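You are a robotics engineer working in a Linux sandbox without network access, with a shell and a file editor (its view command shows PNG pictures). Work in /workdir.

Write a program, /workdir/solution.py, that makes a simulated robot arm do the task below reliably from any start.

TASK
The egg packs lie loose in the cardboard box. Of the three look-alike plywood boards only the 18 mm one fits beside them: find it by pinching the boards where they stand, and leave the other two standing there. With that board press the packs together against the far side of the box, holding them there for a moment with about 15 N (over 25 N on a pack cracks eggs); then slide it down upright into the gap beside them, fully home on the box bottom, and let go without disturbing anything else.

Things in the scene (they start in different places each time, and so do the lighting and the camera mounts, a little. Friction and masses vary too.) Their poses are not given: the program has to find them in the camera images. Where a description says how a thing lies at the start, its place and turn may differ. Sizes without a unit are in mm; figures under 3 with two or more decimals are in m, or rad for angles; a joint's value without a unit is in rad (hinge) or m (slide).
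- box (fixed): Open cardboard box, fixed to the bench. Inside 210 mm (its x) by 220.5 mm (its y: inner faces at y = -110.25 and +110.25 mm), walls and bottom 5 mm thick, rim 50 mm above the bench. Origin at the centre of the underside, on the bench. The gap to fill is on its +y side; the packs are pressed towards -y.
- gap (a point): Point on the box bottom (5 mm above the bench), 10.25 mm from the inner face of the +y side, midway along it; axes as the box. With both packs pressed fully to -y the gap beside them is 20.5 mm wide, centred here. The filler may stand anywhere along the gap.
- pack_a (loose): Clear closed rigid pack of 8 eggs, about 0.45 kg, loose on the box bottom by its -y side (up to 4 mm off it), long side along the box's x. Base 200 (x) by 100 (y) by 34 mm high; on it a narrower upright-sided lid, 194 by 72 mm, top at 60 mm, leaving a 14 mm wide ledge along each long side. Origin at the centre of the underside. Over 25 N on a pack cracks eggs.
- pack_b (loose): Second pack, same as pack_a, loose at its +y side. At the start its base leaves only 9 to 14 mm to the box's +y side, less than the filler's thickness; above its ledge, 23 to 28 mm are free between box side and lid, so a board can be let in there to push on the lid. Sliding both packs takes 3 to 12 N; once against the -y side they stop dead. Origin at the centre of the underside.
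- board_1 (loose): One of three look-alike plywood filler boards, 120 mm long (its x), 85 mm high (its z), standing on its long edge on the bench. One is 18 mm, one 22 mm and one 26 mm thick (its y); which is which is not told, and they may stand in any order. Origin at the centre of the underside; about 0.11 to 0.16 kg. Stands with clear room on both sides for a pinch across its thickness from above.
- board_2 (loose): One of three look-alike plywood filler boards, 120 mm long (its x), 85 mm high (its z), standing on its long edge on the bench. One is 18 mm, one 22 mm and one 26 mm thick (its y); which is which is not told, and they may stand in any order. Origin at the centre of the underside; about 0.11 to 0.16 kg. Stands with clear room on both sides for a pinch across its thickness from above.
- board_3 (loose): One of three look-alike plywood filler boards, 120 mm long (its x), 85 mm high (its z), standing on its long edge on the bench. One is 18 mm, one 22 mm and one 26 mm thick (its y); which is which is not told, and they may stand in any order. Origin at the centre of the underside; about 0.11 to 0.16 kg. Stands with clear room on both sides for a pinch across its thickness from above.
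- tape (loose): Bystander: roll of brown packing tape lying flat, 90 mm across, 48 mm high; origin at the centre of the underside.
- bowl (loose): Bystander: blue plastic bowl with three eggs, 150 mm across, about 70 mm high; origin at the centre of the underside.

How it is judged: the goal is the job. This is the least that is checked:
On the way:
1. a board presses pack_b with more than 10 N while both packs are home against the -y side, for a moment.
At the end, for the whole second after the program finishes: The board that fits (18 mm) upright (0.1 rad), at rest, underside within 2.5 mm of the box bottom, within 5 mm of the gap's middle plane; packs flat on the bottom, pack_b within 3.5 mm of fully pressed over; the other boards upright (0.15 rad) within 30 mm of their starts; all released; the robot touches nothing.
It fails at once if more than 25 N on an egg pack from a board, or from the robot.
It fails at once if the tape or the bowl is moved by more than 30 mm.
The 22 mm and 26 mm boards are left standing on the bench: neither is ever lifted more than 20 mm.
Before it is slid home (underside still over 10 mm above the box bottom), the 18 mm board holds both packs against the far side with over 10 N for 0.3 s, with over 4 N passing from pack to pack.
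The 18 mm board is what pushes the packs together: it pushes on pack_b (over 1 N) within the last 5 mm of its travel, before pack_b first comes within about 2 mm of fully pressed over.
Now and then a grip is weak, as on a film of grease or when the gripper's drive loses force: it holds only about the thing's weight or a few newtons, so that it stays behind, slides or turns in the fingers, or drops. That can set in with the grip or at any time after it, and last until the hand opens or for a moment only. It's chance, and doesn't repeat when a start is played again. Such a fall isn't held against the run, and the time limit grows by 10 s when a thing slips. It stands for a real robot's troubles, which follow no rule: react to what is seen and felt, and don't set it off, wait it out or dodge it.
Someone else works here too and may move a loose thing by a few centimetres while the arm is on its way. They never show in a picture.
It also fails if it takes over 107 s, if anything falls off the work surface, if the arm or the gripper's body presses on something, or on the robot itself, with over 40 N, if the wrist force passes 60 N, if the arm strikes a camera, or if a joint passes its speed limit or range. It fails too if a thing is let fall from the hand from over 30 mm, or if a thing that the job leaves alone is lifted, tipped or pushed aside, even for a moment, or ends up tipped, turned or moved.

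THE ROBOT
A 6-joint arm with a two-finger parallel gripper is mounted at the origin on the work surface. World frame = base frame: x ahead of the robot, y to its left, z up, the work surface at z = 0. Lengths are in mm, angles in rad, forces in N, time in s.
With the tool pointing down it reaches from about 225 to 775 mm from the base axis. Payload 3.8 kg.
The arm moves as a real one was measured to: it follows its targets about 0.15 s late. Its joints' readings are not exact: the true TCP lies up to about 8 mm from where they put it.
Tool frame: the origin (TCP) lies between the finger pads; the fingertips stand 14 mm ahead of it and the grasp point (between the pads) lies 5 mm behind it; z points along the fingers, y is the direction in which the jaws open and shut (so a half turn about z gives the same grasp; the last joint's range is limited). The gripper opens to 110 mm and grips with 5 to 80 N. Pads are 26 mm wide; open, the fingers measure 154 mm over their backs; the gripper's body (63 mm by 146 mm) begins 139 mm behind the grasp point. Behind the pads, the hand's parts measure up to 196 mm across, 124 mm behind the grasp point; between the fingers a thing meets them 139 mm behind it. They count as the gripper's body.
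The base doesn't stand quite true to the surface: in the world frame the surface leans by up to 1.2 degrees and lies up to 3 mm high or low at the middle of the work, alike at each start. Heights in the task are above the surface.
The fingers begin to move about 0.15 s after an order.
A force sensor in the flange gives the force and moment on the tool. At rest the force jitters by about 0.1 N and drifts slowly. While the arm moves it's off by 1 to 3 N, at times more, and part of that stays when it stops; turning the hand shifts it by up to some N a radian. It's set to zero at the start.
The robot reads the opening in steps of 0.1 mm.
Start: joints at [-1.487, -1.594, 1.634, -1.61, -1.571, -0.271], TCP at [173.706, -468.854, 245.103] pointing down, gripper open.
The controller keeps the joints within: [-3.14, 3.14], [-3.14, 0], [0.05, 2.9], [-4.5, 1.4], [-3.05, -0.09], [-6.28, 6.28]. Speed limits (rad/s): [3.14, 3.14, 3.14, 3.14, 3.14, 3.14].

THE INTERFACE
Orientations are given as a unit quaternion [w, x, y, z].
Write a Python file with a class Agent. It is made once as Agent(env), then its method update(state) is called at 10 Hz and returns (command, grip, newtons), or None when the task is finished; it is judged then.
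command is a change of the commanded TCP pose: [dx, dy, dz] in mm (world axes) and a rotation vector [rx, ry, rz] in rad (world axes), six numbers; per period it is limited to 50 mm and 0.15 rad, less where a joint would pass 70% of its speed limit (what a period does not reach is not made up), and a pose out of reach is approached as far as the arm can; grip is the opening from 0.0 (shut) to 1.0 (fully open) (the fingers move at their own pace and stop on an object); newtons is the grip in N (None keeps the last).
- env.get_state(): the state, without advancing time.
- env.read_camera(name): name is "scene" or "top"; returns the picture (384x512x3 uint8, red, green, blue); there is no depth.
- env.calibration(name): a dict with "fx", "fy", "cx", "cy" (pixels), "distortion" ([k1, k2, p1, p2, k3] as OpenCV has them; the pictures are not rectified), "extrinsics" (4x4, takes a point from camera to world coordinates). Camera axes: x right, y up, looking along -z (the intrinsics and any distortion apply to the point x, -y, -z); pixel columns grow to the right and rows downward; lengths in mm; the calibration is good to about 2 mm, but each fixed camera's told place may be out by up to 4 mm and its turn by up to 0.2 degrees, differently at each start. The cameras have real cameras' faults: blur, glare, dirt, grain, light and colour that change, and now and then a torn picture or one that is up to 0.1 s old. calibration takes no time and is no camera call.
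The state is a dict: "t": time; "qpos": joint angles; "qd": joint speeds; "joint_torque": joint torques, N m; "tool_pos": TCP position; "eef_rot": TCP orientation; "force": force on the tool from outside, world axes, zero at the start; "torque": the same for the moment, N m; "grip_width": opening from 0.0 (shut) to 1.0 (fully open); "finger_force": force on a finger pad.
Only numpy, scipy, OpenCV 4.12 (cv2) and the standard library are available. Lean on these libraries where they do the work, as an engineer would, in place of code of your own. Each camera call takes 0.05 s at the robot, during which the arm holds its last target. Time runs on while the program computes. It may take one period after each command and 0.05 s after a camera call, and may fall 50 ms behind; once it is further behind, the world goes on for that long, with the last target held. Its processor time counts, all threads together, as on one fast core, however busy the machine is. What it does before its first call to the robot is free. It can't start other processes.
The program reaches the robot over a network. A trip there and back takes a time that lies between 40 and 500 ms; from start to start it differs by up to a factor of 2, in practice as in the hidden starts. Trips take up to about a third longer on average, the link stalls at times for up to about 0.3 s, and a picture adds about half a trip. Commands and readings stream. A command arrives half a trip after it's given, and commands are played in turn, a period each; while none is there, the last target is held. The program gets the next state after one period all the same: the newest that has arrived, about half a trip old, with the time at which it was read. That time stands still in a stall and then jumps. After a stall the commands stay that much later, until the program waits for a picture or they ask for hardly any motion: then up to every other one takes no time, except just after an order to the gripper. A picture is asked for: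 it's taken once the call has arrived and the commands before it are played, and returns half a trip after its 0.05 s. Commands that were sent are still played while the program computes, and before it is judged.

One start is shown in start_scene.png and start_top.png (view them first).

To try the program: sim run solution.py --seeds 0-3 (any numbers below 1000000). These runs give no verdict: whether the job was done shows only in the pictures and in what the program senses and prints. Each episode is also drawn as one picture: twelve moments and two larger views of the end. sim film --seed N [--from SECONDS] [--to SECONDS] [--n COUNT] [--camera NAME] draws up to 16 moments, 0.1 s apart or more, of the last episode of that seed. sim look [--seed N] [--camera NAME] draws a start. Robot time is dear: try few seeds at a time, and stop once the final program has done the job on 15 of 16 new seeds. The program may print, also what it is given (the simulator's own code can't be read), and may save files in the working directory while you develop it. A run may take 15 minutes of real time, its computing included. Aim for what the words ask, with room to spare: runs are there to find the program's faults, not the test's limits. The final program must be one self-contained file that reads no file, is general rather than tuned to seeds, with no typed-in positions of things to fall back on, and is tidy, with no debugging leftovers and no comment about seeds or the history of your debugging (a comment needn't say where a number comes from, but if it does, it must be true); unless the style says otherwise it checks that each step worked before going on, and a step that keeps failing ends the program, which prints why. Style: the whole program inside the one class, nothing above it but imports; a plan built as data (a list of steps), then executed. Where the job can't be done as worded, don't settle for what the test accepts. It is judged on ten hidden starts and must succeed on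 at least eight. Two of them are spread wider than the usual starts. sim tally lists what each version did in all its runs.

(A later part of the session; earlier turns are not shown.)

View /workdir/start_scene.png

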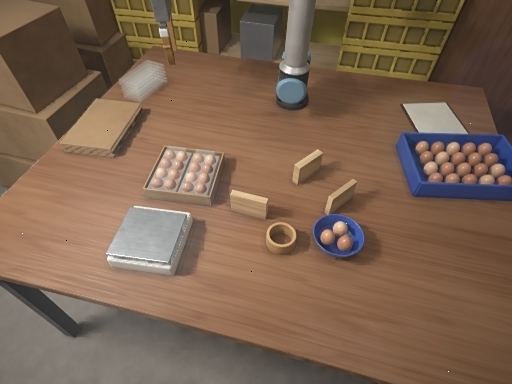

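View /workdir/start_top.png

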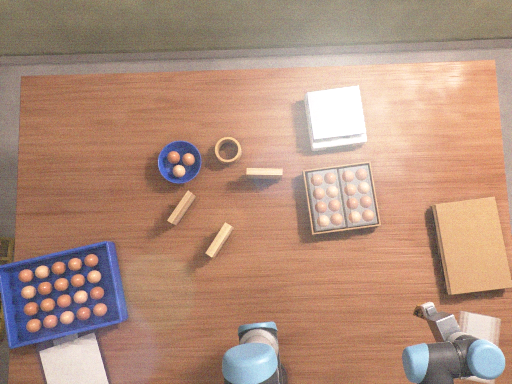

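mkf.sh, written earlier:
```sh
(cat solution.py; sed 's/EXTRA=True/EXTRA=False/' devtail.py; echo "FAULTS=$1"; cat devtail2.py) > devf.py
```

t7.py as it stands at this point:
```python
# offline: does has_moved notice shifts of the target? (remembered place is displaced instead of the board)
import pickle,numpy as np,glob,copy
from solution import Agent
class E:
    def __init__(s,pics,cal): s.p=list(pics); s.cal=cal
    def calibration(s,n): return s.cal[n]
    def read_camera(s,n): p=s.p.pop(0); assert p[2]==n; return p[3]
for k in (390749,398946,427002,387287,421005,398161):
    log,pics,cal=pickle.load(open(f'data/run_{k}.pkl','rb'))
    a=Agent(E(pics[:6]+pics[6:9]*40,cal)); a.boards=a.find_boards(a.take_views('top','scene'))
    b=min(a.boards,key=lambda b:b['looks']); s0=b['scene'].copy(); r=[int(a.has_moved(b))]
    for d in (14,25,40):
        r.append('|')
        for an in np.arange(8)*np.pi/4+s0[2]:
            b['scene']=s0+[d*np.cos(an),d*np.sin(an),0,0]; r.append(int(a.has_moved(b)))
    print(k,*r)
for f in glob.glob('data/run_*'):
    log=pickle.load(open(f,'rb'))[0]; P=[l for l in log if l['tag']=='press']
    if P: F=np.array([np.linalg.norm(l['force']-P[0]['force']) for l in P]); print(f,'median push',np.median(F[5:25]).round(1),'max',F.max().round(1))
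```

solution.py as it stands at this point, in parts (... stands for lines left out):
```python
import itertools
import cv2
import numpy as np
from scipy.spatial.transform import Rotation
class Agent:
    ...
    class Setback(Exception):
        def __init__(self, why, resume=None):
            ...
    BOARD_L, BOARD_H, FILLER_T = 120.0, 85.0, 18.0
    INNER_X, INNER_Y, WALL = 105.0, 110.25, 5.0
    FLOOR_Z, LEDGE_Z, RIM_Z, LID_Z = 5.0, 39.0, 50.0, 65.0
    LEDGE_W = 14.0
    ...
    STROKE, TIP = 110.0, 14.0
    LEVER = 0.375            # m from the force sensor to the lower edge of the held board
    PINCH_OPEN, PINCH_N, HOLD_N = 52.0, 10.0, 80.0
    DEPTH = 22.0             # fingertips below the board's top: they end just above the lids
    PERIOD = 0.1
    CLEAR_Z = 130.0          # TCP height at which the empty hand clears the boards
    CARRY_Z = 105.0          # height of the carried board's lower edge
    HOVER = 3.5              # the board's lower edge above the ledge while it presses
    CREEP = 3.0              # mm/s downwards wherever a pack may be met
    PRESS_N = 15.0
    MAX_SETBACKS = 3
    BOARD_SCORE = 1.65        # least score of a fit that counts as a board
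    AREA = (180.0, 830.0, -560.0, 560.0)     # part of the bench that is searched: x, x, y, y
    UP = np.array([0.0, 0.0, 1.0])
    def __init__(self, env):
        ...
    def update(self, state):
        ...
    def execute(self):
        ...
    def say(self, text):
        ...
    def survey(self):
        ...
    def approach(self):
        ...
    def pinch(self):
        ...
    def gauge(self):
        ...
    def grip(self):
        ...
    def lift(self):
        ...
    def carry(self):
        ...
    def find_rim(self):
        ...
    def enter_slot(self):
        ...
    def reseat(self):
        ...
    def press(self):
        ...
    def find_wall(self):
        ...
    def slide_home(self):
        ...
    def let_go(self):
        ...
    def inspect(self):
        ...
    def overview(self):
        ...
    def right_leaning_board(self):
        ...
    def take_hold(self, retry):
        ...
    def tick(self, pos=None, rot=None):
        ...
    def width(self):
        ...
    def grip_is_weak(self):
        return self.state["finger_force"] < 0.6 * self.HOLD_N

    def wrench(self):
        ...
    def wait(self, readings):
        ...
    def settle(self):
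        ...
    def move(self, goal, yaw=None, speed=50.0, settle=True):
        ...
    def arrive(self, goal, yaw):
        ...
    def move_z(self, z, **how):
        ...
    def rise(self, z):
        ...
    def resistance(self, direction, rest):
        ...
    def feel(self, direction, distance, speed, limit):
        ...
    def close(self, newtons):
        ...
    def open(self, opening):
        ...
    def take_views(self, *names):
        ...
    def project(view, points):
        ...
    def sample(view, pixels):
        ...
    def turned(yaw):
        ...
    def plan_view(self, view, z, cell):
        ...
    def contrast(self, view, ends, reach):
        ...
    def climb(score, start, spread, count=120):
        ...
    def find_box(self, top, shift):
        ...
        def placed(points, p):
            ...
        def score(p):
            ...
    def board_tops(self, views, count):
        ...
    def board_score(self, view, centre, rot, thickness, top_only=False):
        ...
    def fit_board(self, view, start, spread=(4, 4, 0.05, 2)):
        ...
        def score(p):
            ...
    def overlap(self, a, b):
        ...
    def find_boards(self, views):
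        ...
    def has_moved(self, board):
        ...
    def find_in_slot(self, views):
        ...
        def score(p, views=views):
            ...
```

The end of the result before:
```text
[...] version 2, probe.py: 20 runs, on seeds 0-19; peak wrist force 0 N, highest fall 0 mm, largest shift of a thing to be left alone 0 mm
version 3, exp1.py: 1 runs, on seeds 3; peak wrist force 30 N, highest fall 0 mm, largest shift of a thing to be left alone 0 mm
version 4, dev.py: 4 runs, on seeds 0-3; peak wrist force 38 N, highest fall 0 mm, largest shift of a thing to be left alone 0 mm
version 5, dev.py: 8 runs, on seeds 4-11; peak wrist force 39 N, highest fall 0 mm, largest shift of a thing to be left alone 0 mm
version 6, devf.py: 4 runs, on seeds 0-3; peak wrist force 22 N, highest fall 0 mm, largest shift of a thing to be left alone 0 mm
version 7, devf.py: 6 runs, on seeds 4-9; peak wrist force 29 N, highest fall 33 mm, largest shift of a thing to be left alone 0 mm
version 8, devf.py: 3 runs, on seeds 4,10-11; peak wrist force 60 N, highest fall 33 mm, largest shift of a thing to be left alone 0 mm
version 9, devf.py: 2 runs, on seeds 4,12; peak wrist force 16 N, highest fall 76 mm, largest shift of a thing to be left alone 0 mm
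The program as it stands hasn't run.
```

```bash
cd /workdir; sed -i 's/< 0.6 \* self.HOLD_N/< 0.85 * self.HOLD_N/' solution.py; sh mkf.sh "{390749:('carry',0.7,19,6)}"; sim run devf.py --seeds 4 | cut -c1-1500; sed -n 1,470p solution.py
```

```text
seed 4: stopped at 107.01 s: out of time (107.01 s, 1.25 s of it while the program computed)
  peaks (forces smoothed over 0.04 s; joint_speed as a share of its limit): {'wrist_N': 27.02, 'joint_speed': 0.39}
  printed:
    fault ('carry', 0.7, 19, 6)
    [ 12.8 s] pinched 17.2 mm
    [ 24.3 s] carry: the board has slipped out
    [ 27.5 s] inspect: the board stands on the bench
    42.0 79.0 [ 4.2 -1.4  0.9] 24.2 | 42.1 79.0 [ 4.2 -1.2  1.2] 24.1 | 42.2 79.0 [ 4.1 -1.2  0.9] 24.1 | [ 42.2 s] pinched 24.1 mm
    42.3 79.0 [ 4.2 -1.4  1.2] 24.1 | 42.4 79.0 [ 4.2 -1.4  0.9] 24.1 | 42.5 79.0 [ 4.2 -1.2  0.9] 24.1 | 42.6 79.2 [ 4.2 -1.7  1.3] 24.0 | 42.7 79.6 [ 4.4 -1.8  1.1] 23.7 | 42.8 80.3 [ 5.  -1.8  1. ] 23.0 | 42.9 81.2 [ 4.3 -1.8  0.9] 22.4 | 43.0 82.3 [ 4.3 -1.6  0.2] 21.4 | 43.1 83.7 [ 4.4 -2.  -0.4] 20.4 | 43.2 85.0 [ 4.  -2.1 -1.2] 19.2 | 43.3 85.8 [ 4.1 -2.5 -1.3] 18.4 | 43.4 87.5 [ 3.7 -2.1 -1. ] 17.9 | 43.5 88.4 [ 4.1 -2.6 -1.5] 17.9 | 43.6 89.5 [ 4.1 -2.  -0.6] 17.9 | 43.7 90.4 [ 4.5 -1.9 -1.2] 17.9 | 43.8 90.7 [ 4.8 -1.8 -1.3] 17.9 | 43.9 90.9 [ 4.5 -2.2 -1.4] 17.9 | 44.0 90.9 [ 4.6 -2.1 -1.3] 17.9 | 44.1 90.9 [ 4.7 -2.3 -1.6] 17.9 | 44.2 90.9 [ 4.6 -2.2 -1.6] 17.9 | [ 44.7 s] pinch: the grip is weak
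    60.5 79.0 [ 4.5 -2.1  0.3] 24.1 | 60.6 79.0 [ 4.5 -2.2  0.3] 20.0 | 60.7 79.0 [ 4.6 -1.7  0.6] 17.2 | 60.8 79.0 [ 4.8 -1.6  0.5] 17.2 | 60.9 79.0 [ 4.7 -1.8  0.6] 17.2 | [ 60.9 s] pinched 17.2 mm
    [ 91.1 s] packs held with 16.4 N
    [106.1 s] stopped +0.0 mm from the box bottom
seed 4 drawn, picture: /workdir/pics/film_50_4.png
1 run
import itertools

import cv2
import numpy as np
from scipy.spatial.transform import Rotation


class Agent:
    """Finds the 18 mm board, presses the egg packs home with it and slides it into the gap.

    The cameras give places to within about a centimetre; the rest is found by touch.
    Each step of the plan is a generator that yields one TCP target per control period and
    raises Setback, naming the step to go on from, when its check fails. Units: mm, rad, N, s.
    """

    class Setback(Exception):
        def __init__(self, why, resume=None):
            super().__init__(why)
            self.resume = resume

    # Sizes of the things, heights above the bench.
    BOARD_L, BOARD_H, FILLER_T = 120.0, 85.0, 18.0
    INNER_X, INNER_Y, WALL = 105.0, 110.25, 5.0
    FLOOR_Z, LEDGE_Z, RIM_Z, LID_Z = 5.0, 39.0, 50.0, 65.0
    LEDGE_W = 14.0

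    # The hand.
    STROKE, TIP = 110.0, 14.0
    LEVER = 0.375            # m from the force sensor to the lower edge of the held board
    PINCH_OPEN, PINCH_N, HOLD_N = 52.0, 10.0, 80.0
    DEPTH = 22.0             # fingertips below the board's top: they end just above the lids

    PERIOD = 0.1
    CLEAR_Z = 130.0          # TCP height at which the empty hand clears the boards
    CARRY_Z = 105.0          # height of the carried board's lower edge
    HOVER = 3.5              # the board's lower edge above the ledge while it presses
    CREEP = 3.0              # mm/s downwards wherever a pack may be met
    PRESS_N = 15.0
    MAX_SETBACKS = 3
    BOARD_SCORE = 1.65        # least score of a fit that counts as a board
    AREA = (180.0, 830.0, -560.0, 560.0)     # part of the bench that is searched: x, x, y, y
    UP = np.array([0.0, 0.0, 1.0])

    def __init__(self, env):
        cv2.setNumThreads(1)
        self.env = env
        self.plan = [
            ("survey", self.survey),
            ("approach", self.approach),
            ("pinch", self.pinch),
            ("gauge", self.gauge),
            ("grip", self.grip),
            ("lift", self.lift),
            ("carry", self.carry),
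            ("find rim", self.find_rim),
            ("enter slot", self.enter_slot),
            ("reseat", self.reseat),
            ("press", self.press),
            ("find wall", self.find_wall),
            ("slide home", self.slide_home),
            ("let go", self.let_go),
            ("inspect", self.inspect),
        ]
        self.setbacks = {name: 0 for name, _ in self.plan}
        self.step = self.state = None
        self.fresh = True                # the latest state is newer than the one before
        self.pos = self.rot = self.park = None
        self.opening, self.newtons = self.STROKE, self.PINCH_N
        self.boards = []
        self.board = self.box = self.first_views = None
        self.grip_z = None               # TCP height when it grips the board standing on the bench
        self.base_z = None               # the same, as measured at the box
        self.pressed = None              # TCP place while the packs were held home
        self.aim = self.INNER_Y          # box y at which the board is first let down
        self.lean = 0.3                  # how far the board is set against the wall that guides it
        self.peak = 0.0
        self.holding = False
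        self.loose = False               # the board may have shifted in the fingers
        self.home = False                # the board was felt to reach the box bottom
        self.runner = self.execute()

    # ------------------------------------------------------------------ execution

    def update(self, state):
        if self.state is None:
            self.pos = np.array(state["tool_pos"], float)
            self.rot = Rotation.from_quat(np.roll(state["eef_rot"], -1))
            self.park = self.pos.copy()
        else:
            self.fresh = state["t"] > self.state["t"]
        self.state = state
        target = next(self.runner, None)
        if target is None:
            return None
        pos, rot = target
        command = np.r_[pos - self.pos, (rot * self.rot.inv()).as_rotvec()]
        self.pos, self.rot = pos, rot
        return command, self.opening / self.STROKE, self.newtons

    def execute(self):
        names = [name for name, _ in self.plan]
        index = 0
        while index < len(self.plan):
            self.step, action = self.plan[index]
            try:
                yield from action()
                index += 1
            except self.Setback as setback:
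                self.setbacks[self.step] += 1
                self.say(f"{self.step}: {setback}")
                if setback.resume is None or self.setbacks[self.step] > self.MAX_SETBACKS:
                    self.say(f"giving up at step '{self.step}'")
                    return
                index = names.index(setback.resume)
        self.say("done: the 18 mm board stands in the gap")

    def say(self, text):
        print(f"[{self.state['t']:5.1f} s] {text}")

    # ------------------------------------------------------------------ steps

    def survey(self):
        """Find the box and the boards with the arm out of the cameras' way."""
        views = yield from self.overview()
        boards = self.find_boards(views)
        if not boards:
            raise self.Setback("no board seen", "survey")
        for old in self.boards:
            new = min(boards, key=lambda b: np.linalg.norm(b["pos"] - old["pos"]))
            distance = np.linalg.norm(new["pos"] - old["pos"])
            new["ruled out"] |= old["ruled out"] and distance < 45
            new["confirmed"] |= old["doubted"] and distance < 3
        self.boards = boards
        if self.box is None:
            self.box = self.find_box(views[0], np.median([b["shift"] for b in boards], axis=0))
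            self.first_views = views

    def approach(self):
        """Hover over the thinnest-looking board not yet ruled out and see that it is still there."""
        left = [b for b in self.boards if not b["ruled out"]]
        if not left:
            raise self.Setback("no standing board is left that could be the 18 mm one", "survey")
        self.board = board = min(left, key=lambda b: b["looks"])
        yield from self.rise(self.CLEAR_Z)
        self.opening = self.PINCH_OPEN
        sight = board["pos"] - self.env.calibration("scene")["extrinsics"][:2, 3]
        behind = board["pos"] + 40 * sight / np.linalg.norm(sight)
        yield from self.move(np.r_[behind, self.CLEAR_Z], board["yaw"], speed=380)
        if not board["confirmed"] and self.has_moved(board):
            board["doubted"] = True
            raise self.Setback("the board is not where it was", "survey")
        yield from self.arrive(np.r_[board["pos"], self.BOARD_H + self.TIP + 14], board["yaw"])

    def pinch(self):
        """Measure the board's thickness where it stands."""
        if (yield from self.feel(-self.UP, 20, 9, 3)) is not None:
            raise self.Setback("a finger landed on something", "survey")
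        yield from self.move_z(self.BOARD_H + self.TIP - self.DEPTH + 2)
        width = yield from self.close(self.PINCH_N)
        self.say(f"pinched {width:.1f} mm")
        if not 15 < width < 29:
            yield from self.open(self.PINCH_OPEN)
            raise self.Setback("no board between the fingers", "survey")
        if width > self.FILLER_T + 1.5:
            if self.grip_z is not None and (yield from self.right_leaning_board()):
                raise self.Setback("the fallen board was leaning and has been taken as it was", "carry")
            self.board["ruled out"] = True
            yield from self.open(self.PINCH_OPEN)
            raise self.Setback("too thick, trying another board", "approach")
        for board in self.boards:
            board["ruled out"] = board is not self.board

    def gauge(self):
        """Touch the board's top with the shut fingertips, so that the grip's depth is known."""
        yield from self.open(self.FILLER_T + 14)
        yield from self.move_z(self.BOARD_H + self.TIP + 13, speed=100)
        self.opening = 0.0
        touch = yield from self.feel(-self.UP, 24, 6, 2.5)
        yield from self.move_z(self.pos[2] + 5)
        if touch is None:
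            raise self.Setback("the board's top was not felt", "survey")
        self.grip_z = touch[2] - self.DEPTH

    def grip(self):
        """Take the board by its top edge."""
        yield from self.open(self.FILLER_T + 16)
        yield from self.move_z(self.grip_z, speed=80)
        yield from self.take_hold("grip")

    def lift(self):
        """Lift the board clear of the others, or put it straight back if the grip weakens."""
        yield from self.move_z(self.grip_z + self.CARRY_Z, speed=200, settle=False)
        if self.grip_is_weak():
            yield from self.move_z(self.grip_z + self.DEPTH, speed=150)
            yield from self.feel(-self.UP, self.DEPTH, 8, 2)
            yield from self.open(self.PINCH_OPEN)
            raise self.Setback("the grip has weakened; the board is back on the bench", "approach")

    def carry(self):
        """Bring the board above the box's +y wall."""
        above = (self.box["pos"] + self.aim * self.box["ey"])[:2]
        z = self.grip_z + self.CARRY_Z
        yield from self.rise(z)
        yield from self.move(np.r_[above, z], self.box["yaw"], speed=250, settle=False)
        yield from self.arrive(np.r_[above, self.grip_z + self.RIM_Z + 24], self.box["yaw"])

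    def find_rim(self):
        """Set the board's lower edge on the rim (or else the ledge), which gives the heights in the box."""
        touch = yield from self.feel(-self.UP, 29, 6.5, 2)
        if touch is None:
            touch = yield from self.feel(-self.UP, 11, self.CREEP, 2)
        if touch is None:
            self.aim -= 10
            raise self.Setback("the rim was not felt", "carry")
        early = touch[2] - self.grip_z - self.RIM_Z
        self.base_z = touch[2] - (self.LEDGE_Z if early < -6 else self.RIM_Z)
        self.loose = self.loose or abs(early) > 5 or self.peak < 5

    def enter_slot(self):
        """Feel sideways for the lid, then sink between lid and wall to just above the ledge."""
        ey = self.box["ey"]
        yield from self.move_z(self.base_z + self.RIM_Z + 4)
        touch = yield from self.feel(-ey, 36, 8, 0.6)
        if touch is None:
            self.aim += 10
            raise self.Setback("the lid was not felt", "carry")
        yield from self.move(np.r_[(touch + ey)[:2], self.pos[2]])
        drop = self.pos[2] - self.base_z - self.LEDGE_Z - self.HOVER
        touch = yield from self.feel(-self.UP, drop, self.CREEP, 2.5)
        if touch is not None:
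            self.loose = True
            if touch[2] - self.base_z > self.RIM_Z - 3 and not self.setbacks["enter slot"]:
                self.base_z = touch[2] - self.RIM_Z
                raise self.Setback("stopped as if on the rim", "enter slot")
            self.base_z = touch[2] - self.LEDGE_Z

    def reseat(self):
        """If the grip has been weak or the board has shifted, stand it on the ledge and grip anew."""
        if not self.loose:
            return
        self.say("the grip is doubtful: gripping anew on the ledge")
        if self.holding:
            yield from self.feel(-self.UP, self.pos[2] - self.base_z - self.LEDGE_Z + 1, self.CREEP, 2)
        yield from self.open(self.FILLER_T + 12)
        if abs(self.base_z - self.grip_z) > 4:
            self.base_z = self.grip_z
        z = self.base_z + self.LEDGE_Z
        yield from self.rise(z)
        if (yield from self.feel(-self.UP, max(self.pos[2] - z, 0), self.CREEP, 2.5)) is not None:
            raise self.Setback("the fingers do not pass the board", "inspect")
        yield from self.take_hold("reseat")
        yield from self.move_z(z + self.HOVER)

    def press(self):
        """Push the packs home and hold them there for a second."""
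        ey = self.box["ey"]
        rest, start = self.wrench(), self.pos
        held, force = 0, 0.0
        for _ in range(200):
            if self.loose or (start - self.pos) @ ey > 24:
                break
            force = self.resistance(-ey, rest)
            error = self.PRESS_N - force
            held = held + self.fresh if -2 < error < 1.2 else 0
            if held >= 10:
                self.say(f"packs held with {force:.1f} N")
                self.pressed = np.array(self.state["tool_pos"])
                return
            speed = np.clip(0.4 * error, 1.3 if error > 1.2 else -3, 4)
            yield from self.tick(self.pos - ey * speed * self.PERIOD * self.fresh)
        yield from self.move(self.pos + min(5, (start - self.pos) @ ey) * ey, speed=20)
        self.loose = True
        raise self.Setback(f"the board gives way at {force:.1f} N", "reseat")

    def find_wall(self):
        """Back off until the board lies against the wall, straight above the gap."""
        ey = self.box["ey"]
        yield from self.move(self.pressed + 13 * ey, speed=25)
        touch = yield from self.feel(ey, 14, 4, 1.0)
        if touch is None:
            raise self.Setback("the wall was not felt", "enter slot")
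        if (touch - self.pressed) @ ey < self.LEDGE_W + 0.5:
            raise self.Setback("the gap is still too narrow", "press")
        yield from self.move(np.r_[(touch + self.lean * ey)[:2], self.pos[2]])

    def slide_home(self):
        """Slide down along the wall into the gap, and on to the bottom."""
        if (yield from self.feel(-self.UP, self.HOVER + 3, self.CREEP, 3.5)) is not None:
            yield from self.move_z(self.pos[2] + self.HOVER + 1)
            self.lean += 0.8
            self.loose = True
            raise self.Setback("the board stops on the ledge", "enter slot")
        yield from self.move(self.pos - (1.2 + self.lean) * self.box["ey"])
        floor = self.base_z + self.FLOOR_Z
        touch = yield from self.feel(-self.UP, self.pos[2] - floor - 2.5, 8, 4)
        if touch is None:
            touch = yield from self.feel(-self.UP, 5, self.CREEP, 4)
        if touch is not None:
            self.say(f"stopped {touch[2] - floor:+.1f} mm from the box bottom")
            self.home = abs(touch[2] - floor) < 1.5 and not self.loose

    def let_go(self):
        """Open the fingers a little and draw them off upwards."""
        yield from self.open(self.FILLER_T + 10)
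        yield from self.move_z(self.CLEAR_Z + 20, speed=200)

    def inspect(self):
        """Unless the board was felt to be home, look where it is and go on from there."""
        if self.home:
            return
        views = yield from self.overview()
        if len(self.find_boards(views)) == 3:
            raise self.Setback("the board stands on the bench", "survey")
        place = self.find_in_slot(views)
        if place is None:
            raise self.Setback("the board is not seen standing anywhere; it may have toppled", "survey")
        if place[2] < self.FLOOR_Z + 8 and self.pressed is not None:
            return
        self.opening = self.PINCH_OPEN
        top = self.grip_z + self.DEPTH + place[2]
        yield from self.move(np.r_[place[:2], top + 40], self.box["yaw"], speed=400, settle=False)
        yield from self.move_z(top + 8)
        if (yield from self.feel(-self.UP, 8 + self.DEPTH, self.CREEP, 2.5)) is not None:
            raise self.Setback("the fingers do not pass the board", "inspect")
        yield from self.take_hold("inspect")
        self.base_z = self.grip_z
        raise self.Setback("the board was not home and has been taken again", "enter slot")

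    # ------------------------------------------------------------------ parts of steps

    def overview(self):
        """Clear the cameras' view and take pictures with both."""
        if np.linalg.norm(self.pos - self.park) > 5:
            yield from self.rise(max(self.CLEAR_Z, min(self.pos[2] + 40, self.park[2])))
            yield from self.move(self.park, speed=450)
        return self.take_views("top", "scene")

    def right_leaning_board(self):
        """A board that leans on the box reads too thick: ease it free, so that the pads square it up."""
        across = self.turned([self.board["yaw"]])[0][:, 1]
        away = across * np.sign((self.pos - self.box["pos"]) @ across)
        yield from self.move(self.pos + 18 * away + 12 * self.UP, speed=25)
        if 15 < self.width() < self.FILLER_T + 1.5:
            yield from self.take_hold("survey")
            self.loose = True
        else:
            yield from self.feel(-self.UP, 12, self.CREEP, 2)
        return self.holding

    def take_hold(self, retry):
        """Grip the board firmly; a weak grip sends the plan back to the step named retry."""
        width = yield from self.close(self.HOLD_N)
        if not 9 < width < 20:
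            yield from self.open(self.PINCH_OPEN)
            raise self.Setback("the board is not in the hand", "inspect")
        if self.grip_is_weak():
            yield from self.open(self.FILLER_T + 12)
            raise self.Setback("the grip is weak", retry)
        self.holding, self.loose = True, False

    # ------------------------------------------------------------------ motion and touch

    def tick(self, pos=None, rot=None):
        """One control period; watches the grip while the board is held."""
        yield (self.pos if pos is None else pos), (self.rot if rot is None else rot)
        if self.holding and self.width() < 3:
            self.holding = False
            raise self.Setback("the board has slipped out", "inspect")
        if self.holding and self.grip_is_weak():
            self.loose = True

    def width(self):
        return self.state["grip_width"] * self.STROKE

    def grip_is_weak(self):
        return self.state["finger_force"] < 0.85 * self.HOLD_N

    def wrench(self):
        return np.r_[self.state["force"], self.state["torque"]]

    def wait(self, readings):
        while readings > 0:
            yield from self.tick()
            readings -= self.fresh

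    def settle(self):
        """Wait until the arm has caught up with its target, or has stopped against something."""
        still = 0
        for _ in range(30):
            before = np.array(self.state["tool_pos"])
            yield from self.tick()
            now = self.state["tool_pos"]
            if self.fresh:
                still = still + 1 if np.linalg.norm(now - before) < 0.12 else 0
            if still >= (1 if np.linalg.norm(now - self.pos) < 0.3 else 4):
                return

    def move(self, goal, yaw=None, speed=50.0, settle=True):
        """Smooth straight move; yaw is the direction of the pads' width, give or take a half turn."""
        start, start_rot, turn = self.pos, self.rot, np.zeros(3)
        if yaw is not None:
            turns = [(Rotation.from_euler("xz", [np.pi, a]) * start_rot.inv()).as_rotvec()
                     for a in (yaw, yaw + np.pi)]
            turn = min(turns, key=np.linalg.norm)
        length = np.linalg.norm(goal - start)
        seconds = max(1.5 * length / speed, 1.5 * np.linalg.norm(turn) / 1.1, np.sqrt(length / 200))
        count = max(1, int(np.ceil(seconds / self.PERIOD)))
        for u in np.arange(1, count + 1) / count:
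            u = u * u * (3 - 2 * u)
            yield from self.tick(start + u * (goal - start), Rotation.from_rotvec(u * turn) * start_rot)
        if settle:
            yield from self.settle()

    def arrive(self, goal, yaw):
        """End a long move, and make up what the controller dropped at its speed limits."""
        yield from self.move(goal, yaw, speed=120)
        rot = Rotation.from_quat(np.roll(self.state["eef_rot"], -1))
        if np.linalg.norm((goal - self.state["tool_pos"])[:2]) > 2 or (rot * self.rot.inv()).magnitude() > 0.01:
            self.pos, self.rot = np.array(self.state["tool_pos"], float), rot
            yield from self.move(goal, yaw)

    def move_z(self, z, **how):
        yield from self.move(np.r_[self.pos[:2], z], **how)

    def rise(self, z):
        if self.pos[2] < z - 0.5:
            yield from self.move_z(z, speed=200, settle=False)

    def resistance(self, direction, rest):
        """Force against a motion. Sideways it is taken from the moment, which is far less noisy."""
        change = self.wrench() - rest
        if direction[2] == 0:
            return (change[4] * direction[0] - change[3] * direction[1]) / self.LEVER
        return -change[:3] @ direction

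    def feel(self, direction, distance, speed, limit):
        """Creep along direction; return the TCP's place at the first true contact, or None.

        The target is never far ahead of the reported place, which bounds the force in a stall.
        On contact it is drawn back at once; the readings still under way tell a touch from noise,
        and the highest of them is kept in self.peak.
        """
        rest, start = self.wrench(), self.pos
        offset = (self.pos - self.state["tool_pos"]) @ direction
        stuck = 0
        while True:
            lead = (self.pos - self.state["tool_pos"]) @ direction - offset
            if self.resistance(direction, rest) > limit or stuck > 15:
                yield from self.tick(self.pos - lead * direction)
                forces = [self.resistance(direction, rest)]
                for _ in range(3):
                    yield from self.wait(1)
                    forces.append(self.resistance(direction, rest))
                self.peak = max(forces)
                if sorted(forces)[-2] > 0.8 * limit or stuck > 15:
                    yield from self.settle()
                    return self.pos
                continue
            left = distance - (self.pos - start) @ direction
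            if left < 1e-6 and lead < 0.2:
                return None
            step = max(0.0, min(left, speed * self.PERIOD, 0.4 * speed - lead))
            stuck = stuck + self.fresh if step < 0.02 else 0
            yield from self.tick(self.pos + step * direction)

    def close(self, newtons):
        """Shut the fingers gently and return the width at which they stop."""
        self.newtons = newtons
        while self.opening > self.FILLER_T - 6:
            self.opening -= 5.0
```

```bash
cd /workdir; cat > ed6.py <<'E'
s=open('solution.py').read()
def rep(a,b):
    global s
    assert s.count(a)==1,a
    s=s.replace(a,b)
rep('''so that the grip's depth is known."""
''','''so that the grip's depth is known."""
        if self.grip_z is not None:
            return
''')
rep('self.take_hold("survey")','self.take_hold("grip")')
rep('''            raise self.Setback("the board has slipped out", "inspect")
''','''            left_behind = np.linalg.norm(self.state["tool_pos"][:2] - self.board["pos"]) < 10
            raise self.Setback("the board has slipped out", "approach" if left_behind else "inspect")
''')
rep("BOARD_SCORE = 1.65        #","BOARD_SCORE = 1.65       #")
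rep("        self.peak = 0.0\n","        self.peak = 0.0                  # highest force of the latest touch\n")
open('solution.py','w').write(s)
E
python ed6.py; cat > t8.py <<'E'
import pickle,glob,numpy as np
for f in sorted(glob.glob('data/run_*')):
    log=pickle.load(open(f,'rb'))[0]; o=[]
    for tag,a,b in (('pinch',0,20),('find rim',0,14),('enter slot',-22,None),('slide home',-35,-15)):
        P=[l for l in log if l['tag']==tag][a:b]
        if len(P)>3: F=np.array([l['force'][2] for l in P]); o.append((tag,round(float((F-F[0]).max()),1)))
    P=[l for l in log if l['tag']=='enter slot'][8:20]
    if P: T=np.array([l['torque'][0] for l in P]); o.append(round(float(np.ptp(T)/.375),2))
    print(f,o)
E
python t8.py; sed -n '/def close/,$p' solution.py | head -30; python -m pyflakes solution.py; awk 'length>120' solution.py
```

```text
data/run_387287.pkl [('pinch', 0.1), ('find rim', 0.6), ('enter slot', 0.5), ('slide home', 1.0), 0.06]
data/run_390079.pkl [('pinch', 0.2), ('find rim', 0.7), ('enter slot', 0.6), ('slide home', 0.9), 0.04]
data/run_390749.pkl [('pinch', 0.7), ('find rim', 0.5), ('enter slot', 0.7), ('slide home', 0.2), 0.06]
data/run_397147.pkl [('pinch', 1.1), ('find rim', 0.3), ('enter slot', 11.0), ('slide home', 0.5), 0.05]
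data/run_398161.pkl [('pinch', 0.5), ('find rim', 0.3), ('enter slot', 0.3), ('slide home', 0.4), 0.07]
data/run_398946.pkl [('pinch', 1.2), ('find rim', 0.3), ('enter slot', 0.2), ('slide home', 0.3), 0.08]
data/run_399772.pkl [('pinch', 0.9), ('find rim', 0.2), ('enter slot', 0.4), ('slide home', 1.1), 0.09]
data/run_404986.pkl [('pinch', 1.0), ('find rim', 0.2), ('enter slot', 0.8), ('slide home', 0.3), 0.06]
data/run_409643.pkl [('pinch', 0.6)]
data/run_413042.pkl [('pinch', 0.8), ('find rim', 0.2), ('enter slot', 0.4), ('slide home', 0.3), 0.03]
data/run_421005.pkl [('pinch', 0.4), ('find rim', 0.3), ('enter slot', 0.3), ('slide home', 0.6), 0.05]
data/run_425750.pkl [('pinch', 1.4), ('find rim', 0.9), ('enter slot', 0.3), ('slide home', 0.7), 0.09]
data/run_427002.pkl [('pinch', 0.4), ('find rim', 0.7), ('enter slot', 9.0), ('slide home', 1.0), 0.08]
    def close(self, newtons):
        """Shut the fingers gently and return the width at which they stop."""
        self.newtons = newtons
        while self.opening > self.FILLER_T - 6:
            self.opening -= 5.0
            yield from self.tick()
        self.opening = 0.0
        steady = 0
        for _ in range(25):
            before = self.width()
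            yield from self.wait(1)
            touching = self.state["finger_force"] > 2 or self.width() < 3
            steady = steady + 1 if touching and abs(self.width() - before) < 0.15 else 0
            if steady >= 2:
                break
        return self.width()

    def open(self, opening):
        self.holding = False
        self.opening = opening
        for _ in range(25):
            yield from self.tick()
            if abs(self.width() - opening) < 2:
                return
        raise self.Setback("the fingers do not open")

    # ------------------------------------------------------------------ vision

    def take_views(self, *names):
        """Per camera, the logarithm of the median of three pictures, with its calibration."""
```

```bash
cd /workdir; sim run solution.py --seeds 100-107
```

```text
seed 100: ran (59.92 s, 0.4 s of it while the program computed)
  peaks (forces smoothed over 0.04 s; joint_speed as a share of its limit): {'wrist_N': 25.97, 'joint_speed': 0.45}
  printed:
    [ 12.7 s] pinched 17.2 mm
    [ 43.1 s] packs held with 15.8 N
    [ 56.9 s] stopped -0.2 mm from the box bottom
    [ 58.5 s] done: the 18 mm board stands in the gap
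seed 101: ran (60.3 s, 0.36 s of it while the program computed)
  peaks (forces smoothed over 0.04 s; joint_speed as a share of its limit): {'wrist_N': 18.97, 'joint_speed': 0.5}
  printed:
    [ 12.6 s] pinched 17.2 mm
    [ 43.4 s] packs held with 15.8 N
    [ 57.1 s] stopped -0.1 mm from the box bottom
    [ 58.8 s] done: the 18 mm board stands in the gap
seed 102: ran (64.72 s, 0.35 s of it while the program computed)
  peaks (forces smoothed over 0.04 s; joint_speed as a share of its limit): {'wrist_N': 24.58, 'joint_speed': 0.41}; upsets: ['board_1 was moved 26 mm at 4.7 s']
  printed:
    [ 13.5 s] pinched 17.2 mm
    [ 45.9 s] packs held with 16.3 N
    [ 61.3 s] stopped -0.2 mm from the box bottom
    [ 63.1 s] done: the 18 mm board stands in the gap
seed 103: ran (75.28 s, 0.62 s of it while the program computed)
  peaks (forces smoothed over 0.04 s; joint_speed as a share of its limit): {'wrist_N': 25.59, 'joint_speed': 0.41}; upsets: ['board_1 was moved 18 mm at 3.7 s']
  printed:
    [  5.3 s] approach: the board is not where it was
    [ 21.6 s] pinched 17.2 mm
    [ 30.0 s] grip: the grip is weak
    [ 32.4 s] grip: the grip is weak
    [ 57.1 s] packs held with 15.0 N
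    [ 72.0 s] stopped +0.0 mm from the box bottom
    [ 73.8 s] done: the 18 mm board stands in the gap
seed 104: ran (67.63 s, 0.39 s of it while the program computed)
  peaks (forces smoothed over 0.04 s; joint_speed as a share of its limit): {'wrist_N': 27.89, 'joint_speed': 0.32}
  printed:
    [ 14.2 s] pinched 17.2 mm
    [ 49.0 s] packs held with 14.6 N
    [ 64.3 s] stopped -0.1 mm from the box bottom
    [ 66.0 s] done: the 18 mm board stands in the gap
seed 105: ran (63.51 s, 0.34 s of it while the program computed)
  peaks (forces smoothed over 0.04 s; joint_speed as a share of its limit): {'wrist_N': 24.38, 'joint_speed': 0.34}; upsets: ['board_1 was moved 29 mm at 5.2 s']
  printed:
    [ 13.5 s] pinched 17.2 mm
    [ 45.6 s] packs held with 15.7 N
    [ 60.2 s] stopped -0.1 mm from the box bottom
    [ 62.0 s] done: the 18 mm board stands in the gap
seed 106: ran (66.88 s, 0.57 s of it while the program computed)
  peaks (forces smoothed over 0.04 s; joint_speed as a share of its limit): {'wrist_N': 20.53, 'joint_speed': 0.35}
  printed:
    [ 14.1 s] pinched 17.2 mm
    [ 47.4 s] packs held with 16.4 N
    [ 63.3 s] stopped +0.0 mm from the box bottom
    [ 65.3 s] done: the 18 mm board stands in the gap
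seed 107: ran (63.03 s, 0.35 s of it while the program computed)
  peaks (forces smoothed over 0.04 s; joint_speed as a share of its limit): {'wrist_N': 29.47, 'joint_speed': 0.42}
  printed:
    [ 13.2 s] pinched 17.2 mm
    [ 44.7 s] packs held with 15.9 N
    [ 59.7 s] stopped -0.0 mm from the box bottom
    [ 61.5 s] done: the 18 mm board stands in the gap
seed 100 drawn, picture: /workdir/pics/film_58_100.png
seed 101 drawn, picture: /workdir/pics/film_58_101.png
seed 102 drawn, picture: /workdir/pics/film_58_102.png
seed 103 drawn, picture: /workdir/pics/film_58_103.png
seed 104 drawn, picture: /workdir/pics/film_58_104.png
seed 105 drawn, picture: /workdir/pics/film_58_105.png
seed 106 drawn, picture: /workdir/pics/film_58_106.png
seed 107 drawn, picture: /workdir/pics/film_58_107.png
8 run
```

```bash
cd /workdir; sim run solution.py --seeds 108-115; sim tally | tail -3; cat > ends.py <<'E'
import cv2,numpy as np,glob
T=[]
for s in range(100,116):
    im=cv2.imread(glob.glob(f'pics/film_*_{s}.png')[0])[675+100:675+330,600+130:600+500]
    im=cv2.resize(im,None,fx=1.3,fy=1.3,interpolation=cv2.INTER_CUBIC); cv2.putText(im,str(s),(5,22),0,.8,(0,255,255),2); T.append(im)
cv2.imwrite('v0.png',np.vstack([np.hstack(T[k*4:k*4+4]) for k in range(4)]))
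E
python ends.py
```

View /workdir/v0.png

```text
seed 108: ran (57.99 s, 0.5 s of it while the program computed)
  peaks (forces smoothed over 0.04 s; joint_speed as a share of its limit): {'wrist_N': 28.3, 'joint_speed': 0.31}; upsets: ['board_1 was moved 27 mm at 3.8 s']
  printed:
    [ 11.8 s] pinched 17.2 mm
    [ 40.5 s] packs held with 15.9 N
    [ 54.5 s] stopped +0.1 mm from the box bottom
    [ 56.5 s] done: the 18 mm board stands in the gap
seed 109: ran (62.31 s, 0.33 s of it while the program computed)
  peaks (forces smoothed over 0.04 s; joint_speed as a share of its limit): {'wrist_N': 30.6, 'joint_speed': 0.41}
  printed:
    [ 13.6 s] pinched 17.2 mm
    [ 44.3 s] packs held with 16.1 N
    [ 59.1 s] stopped +0.0 mm from the box bottom
    [ 60.9 s] done: the 18 mm board stands in the gap
seed 110: ran (64.78 s, 0.36 s of it while the program computed)
  peaks (forces smoothed over 0.04 s; joint_speed as a share of its limit): {'wrist_N': 23.28, 'joint_speed': 0.44}
  printed:
    [ 13.6 s] pinched 17.2 mm
    [ 46.0 s] packs held with 16.5 N
    [ 61.2 s] stopped -0.0 mm from the box bottom
    [ 63.2 s] done: the 18 mm board stands in the gap
seed 111: ran (65.73 s, 0.38 s of it while the program computed)
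  peaks (forces smoothed over 0.04 s; joint_speed as a share of its limit): {'wrist_N': 18.38, 'joint_speed': 0.4}
  printed:
    [ 12.7 s] pinched 17.2 mm
    [ 21.8 s] grip: the grip is weak
    [ 47.7 s] packs held with 15.2 N
    [ 62.4 s] stopped +0.1 mm from the box bottom
    [ 64.2 s] done: the 18 mm board stands in the gap
seed 112: ran (66.42 s, 0.39 s of it while the program computed)
  peaks (forces smoothed over 0.04 s; joint_speed as a share of its limit): {'wrist_N': 21.22, 'joint_speed': 0.33}
  printed:
    [ 13.6 s] pinched 17.2 mm
    [ 47.3 s] packs held with 16.3 N
    [ 63.0 s] stopped -0.1 mm from the box bottom
    [ 64.9 s] done: the 18 mm board stands in the gap
seed 113: ran (65.4 s, 0.33 s of it while the program computed)
  peaks (forces smoothed over 0.04 s; joint_speed as a share of its limit): {'wrist_N': 39.04, 'joint_speed': 0.4}
  printed:
    [ 13.4 s] pinched 17.2 mm
    [ 46.8 s] packs held with 15.9 N
    [ 61.9 s] stopped +0.1 mm from the box bottom
    [ 63.8 s] done: the 18 mm board stands in the gap
seed 114: ran (69.6 s, 0.53 s of it while the program computed)
  peaks (forces smoothed over 0.04 s; joint_speed as a share of its limit): {'wrist_N': 22.86, 'joint_speed': 0.37}
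  printed:
    [ 13.4 s] pinched 17.2 mm
    [ 41.3 s] the grip is doubtful: gripping anew on the ledge
    [ 51.1 s] packs held with 15.1 N
    [ 66.3 s] stopped -0.3 mm from the box bottom
    [ 68.1 s] done: the 18 mm board stands in the gap
seed 115: ran (66.68 s, 0.39 s of it while the program computed)
  peaks (forces smoothed over 0.04 s; joint_speed as a share of its limit): {'wrist_N': 15.5, 'joint_speed': 0.55}
  printed:
    [ 13.8 s] pinched 17.7 mm
    [ 47.8 s] packs held with 15.2 N
    [ 63.2 s] stopped -0.1 mm from the box bottom
    [ 65.1 s] done: the 18 mm board stands in the gap
seed 108 drawn, picture: /workdir/pics/film_66_108.png
seed 109 drawn, picture: /workdir/pics/film_66_109.png
seed 110 drawn, picture: /workdir/pics/film_66_110.png
seed 111 drawn, picture: /workdir/pics/film_66_111.png
seed 112 drawn, picture: /workdir/pics/film_66_112.png
seed 113 drawn, picture: /workdir/pics/film_66_113.png
seed 114 drawn, picture: /workdir/pics/film_66_114.png
seed 115 drawn, picture: /workdir/pics/film_66_115.png
8 run
version 9, devf.py: 2 runs, on seeds 4,12; peak wrist force 16 N, highest fall 76 mm, largest shift of a thing to be left alone 0 mm
version 10, devf.py: 1 runs, on seeds 4; peak wrist force 27 N, highest fall 33 mm, largest shift of a thing to be left alone 0 mm
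version 11, solution.py as it stands: 16 runs, on seeds 100-115; peak wrist force 39 N, highest fall 0 mm, largest shift of a thing to be left alone 0 mm
```

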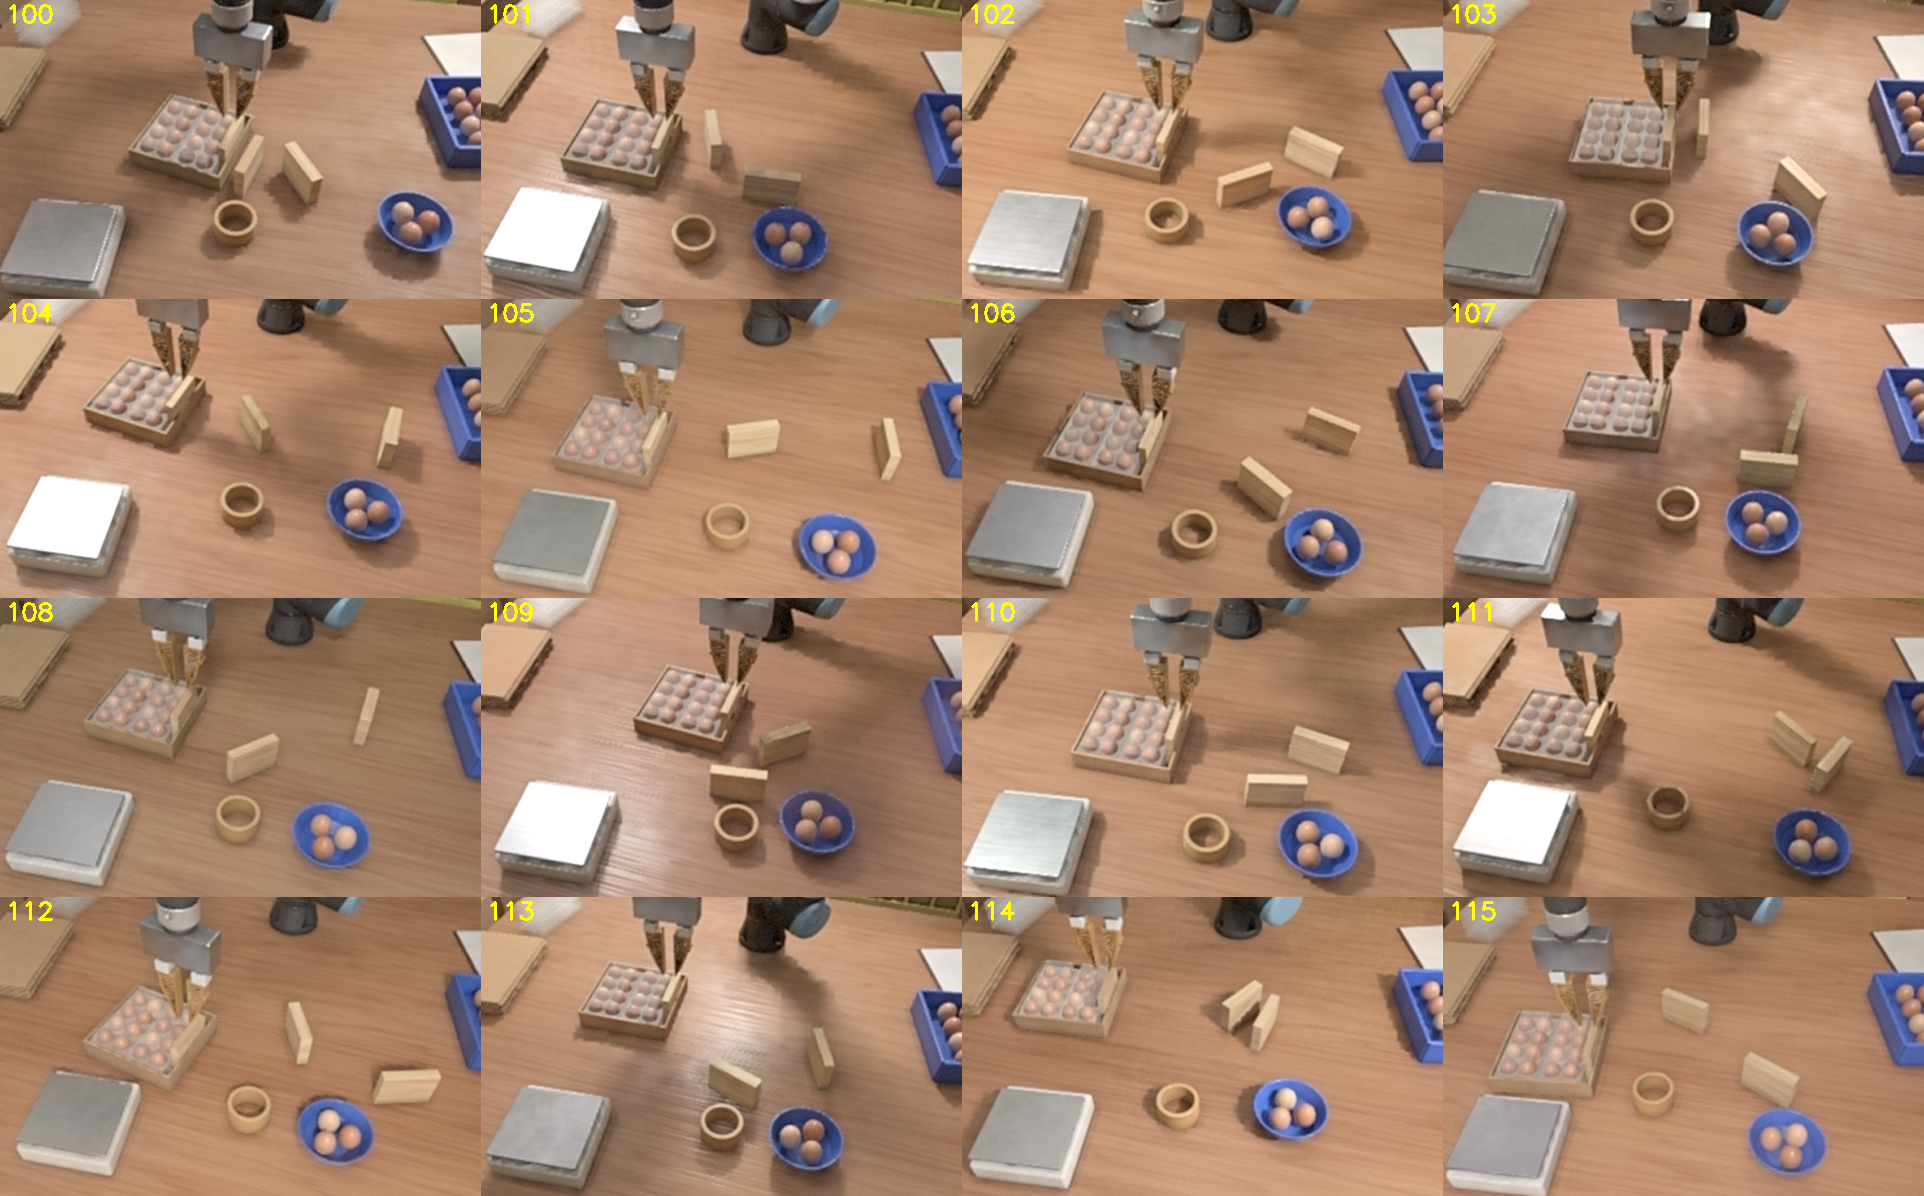

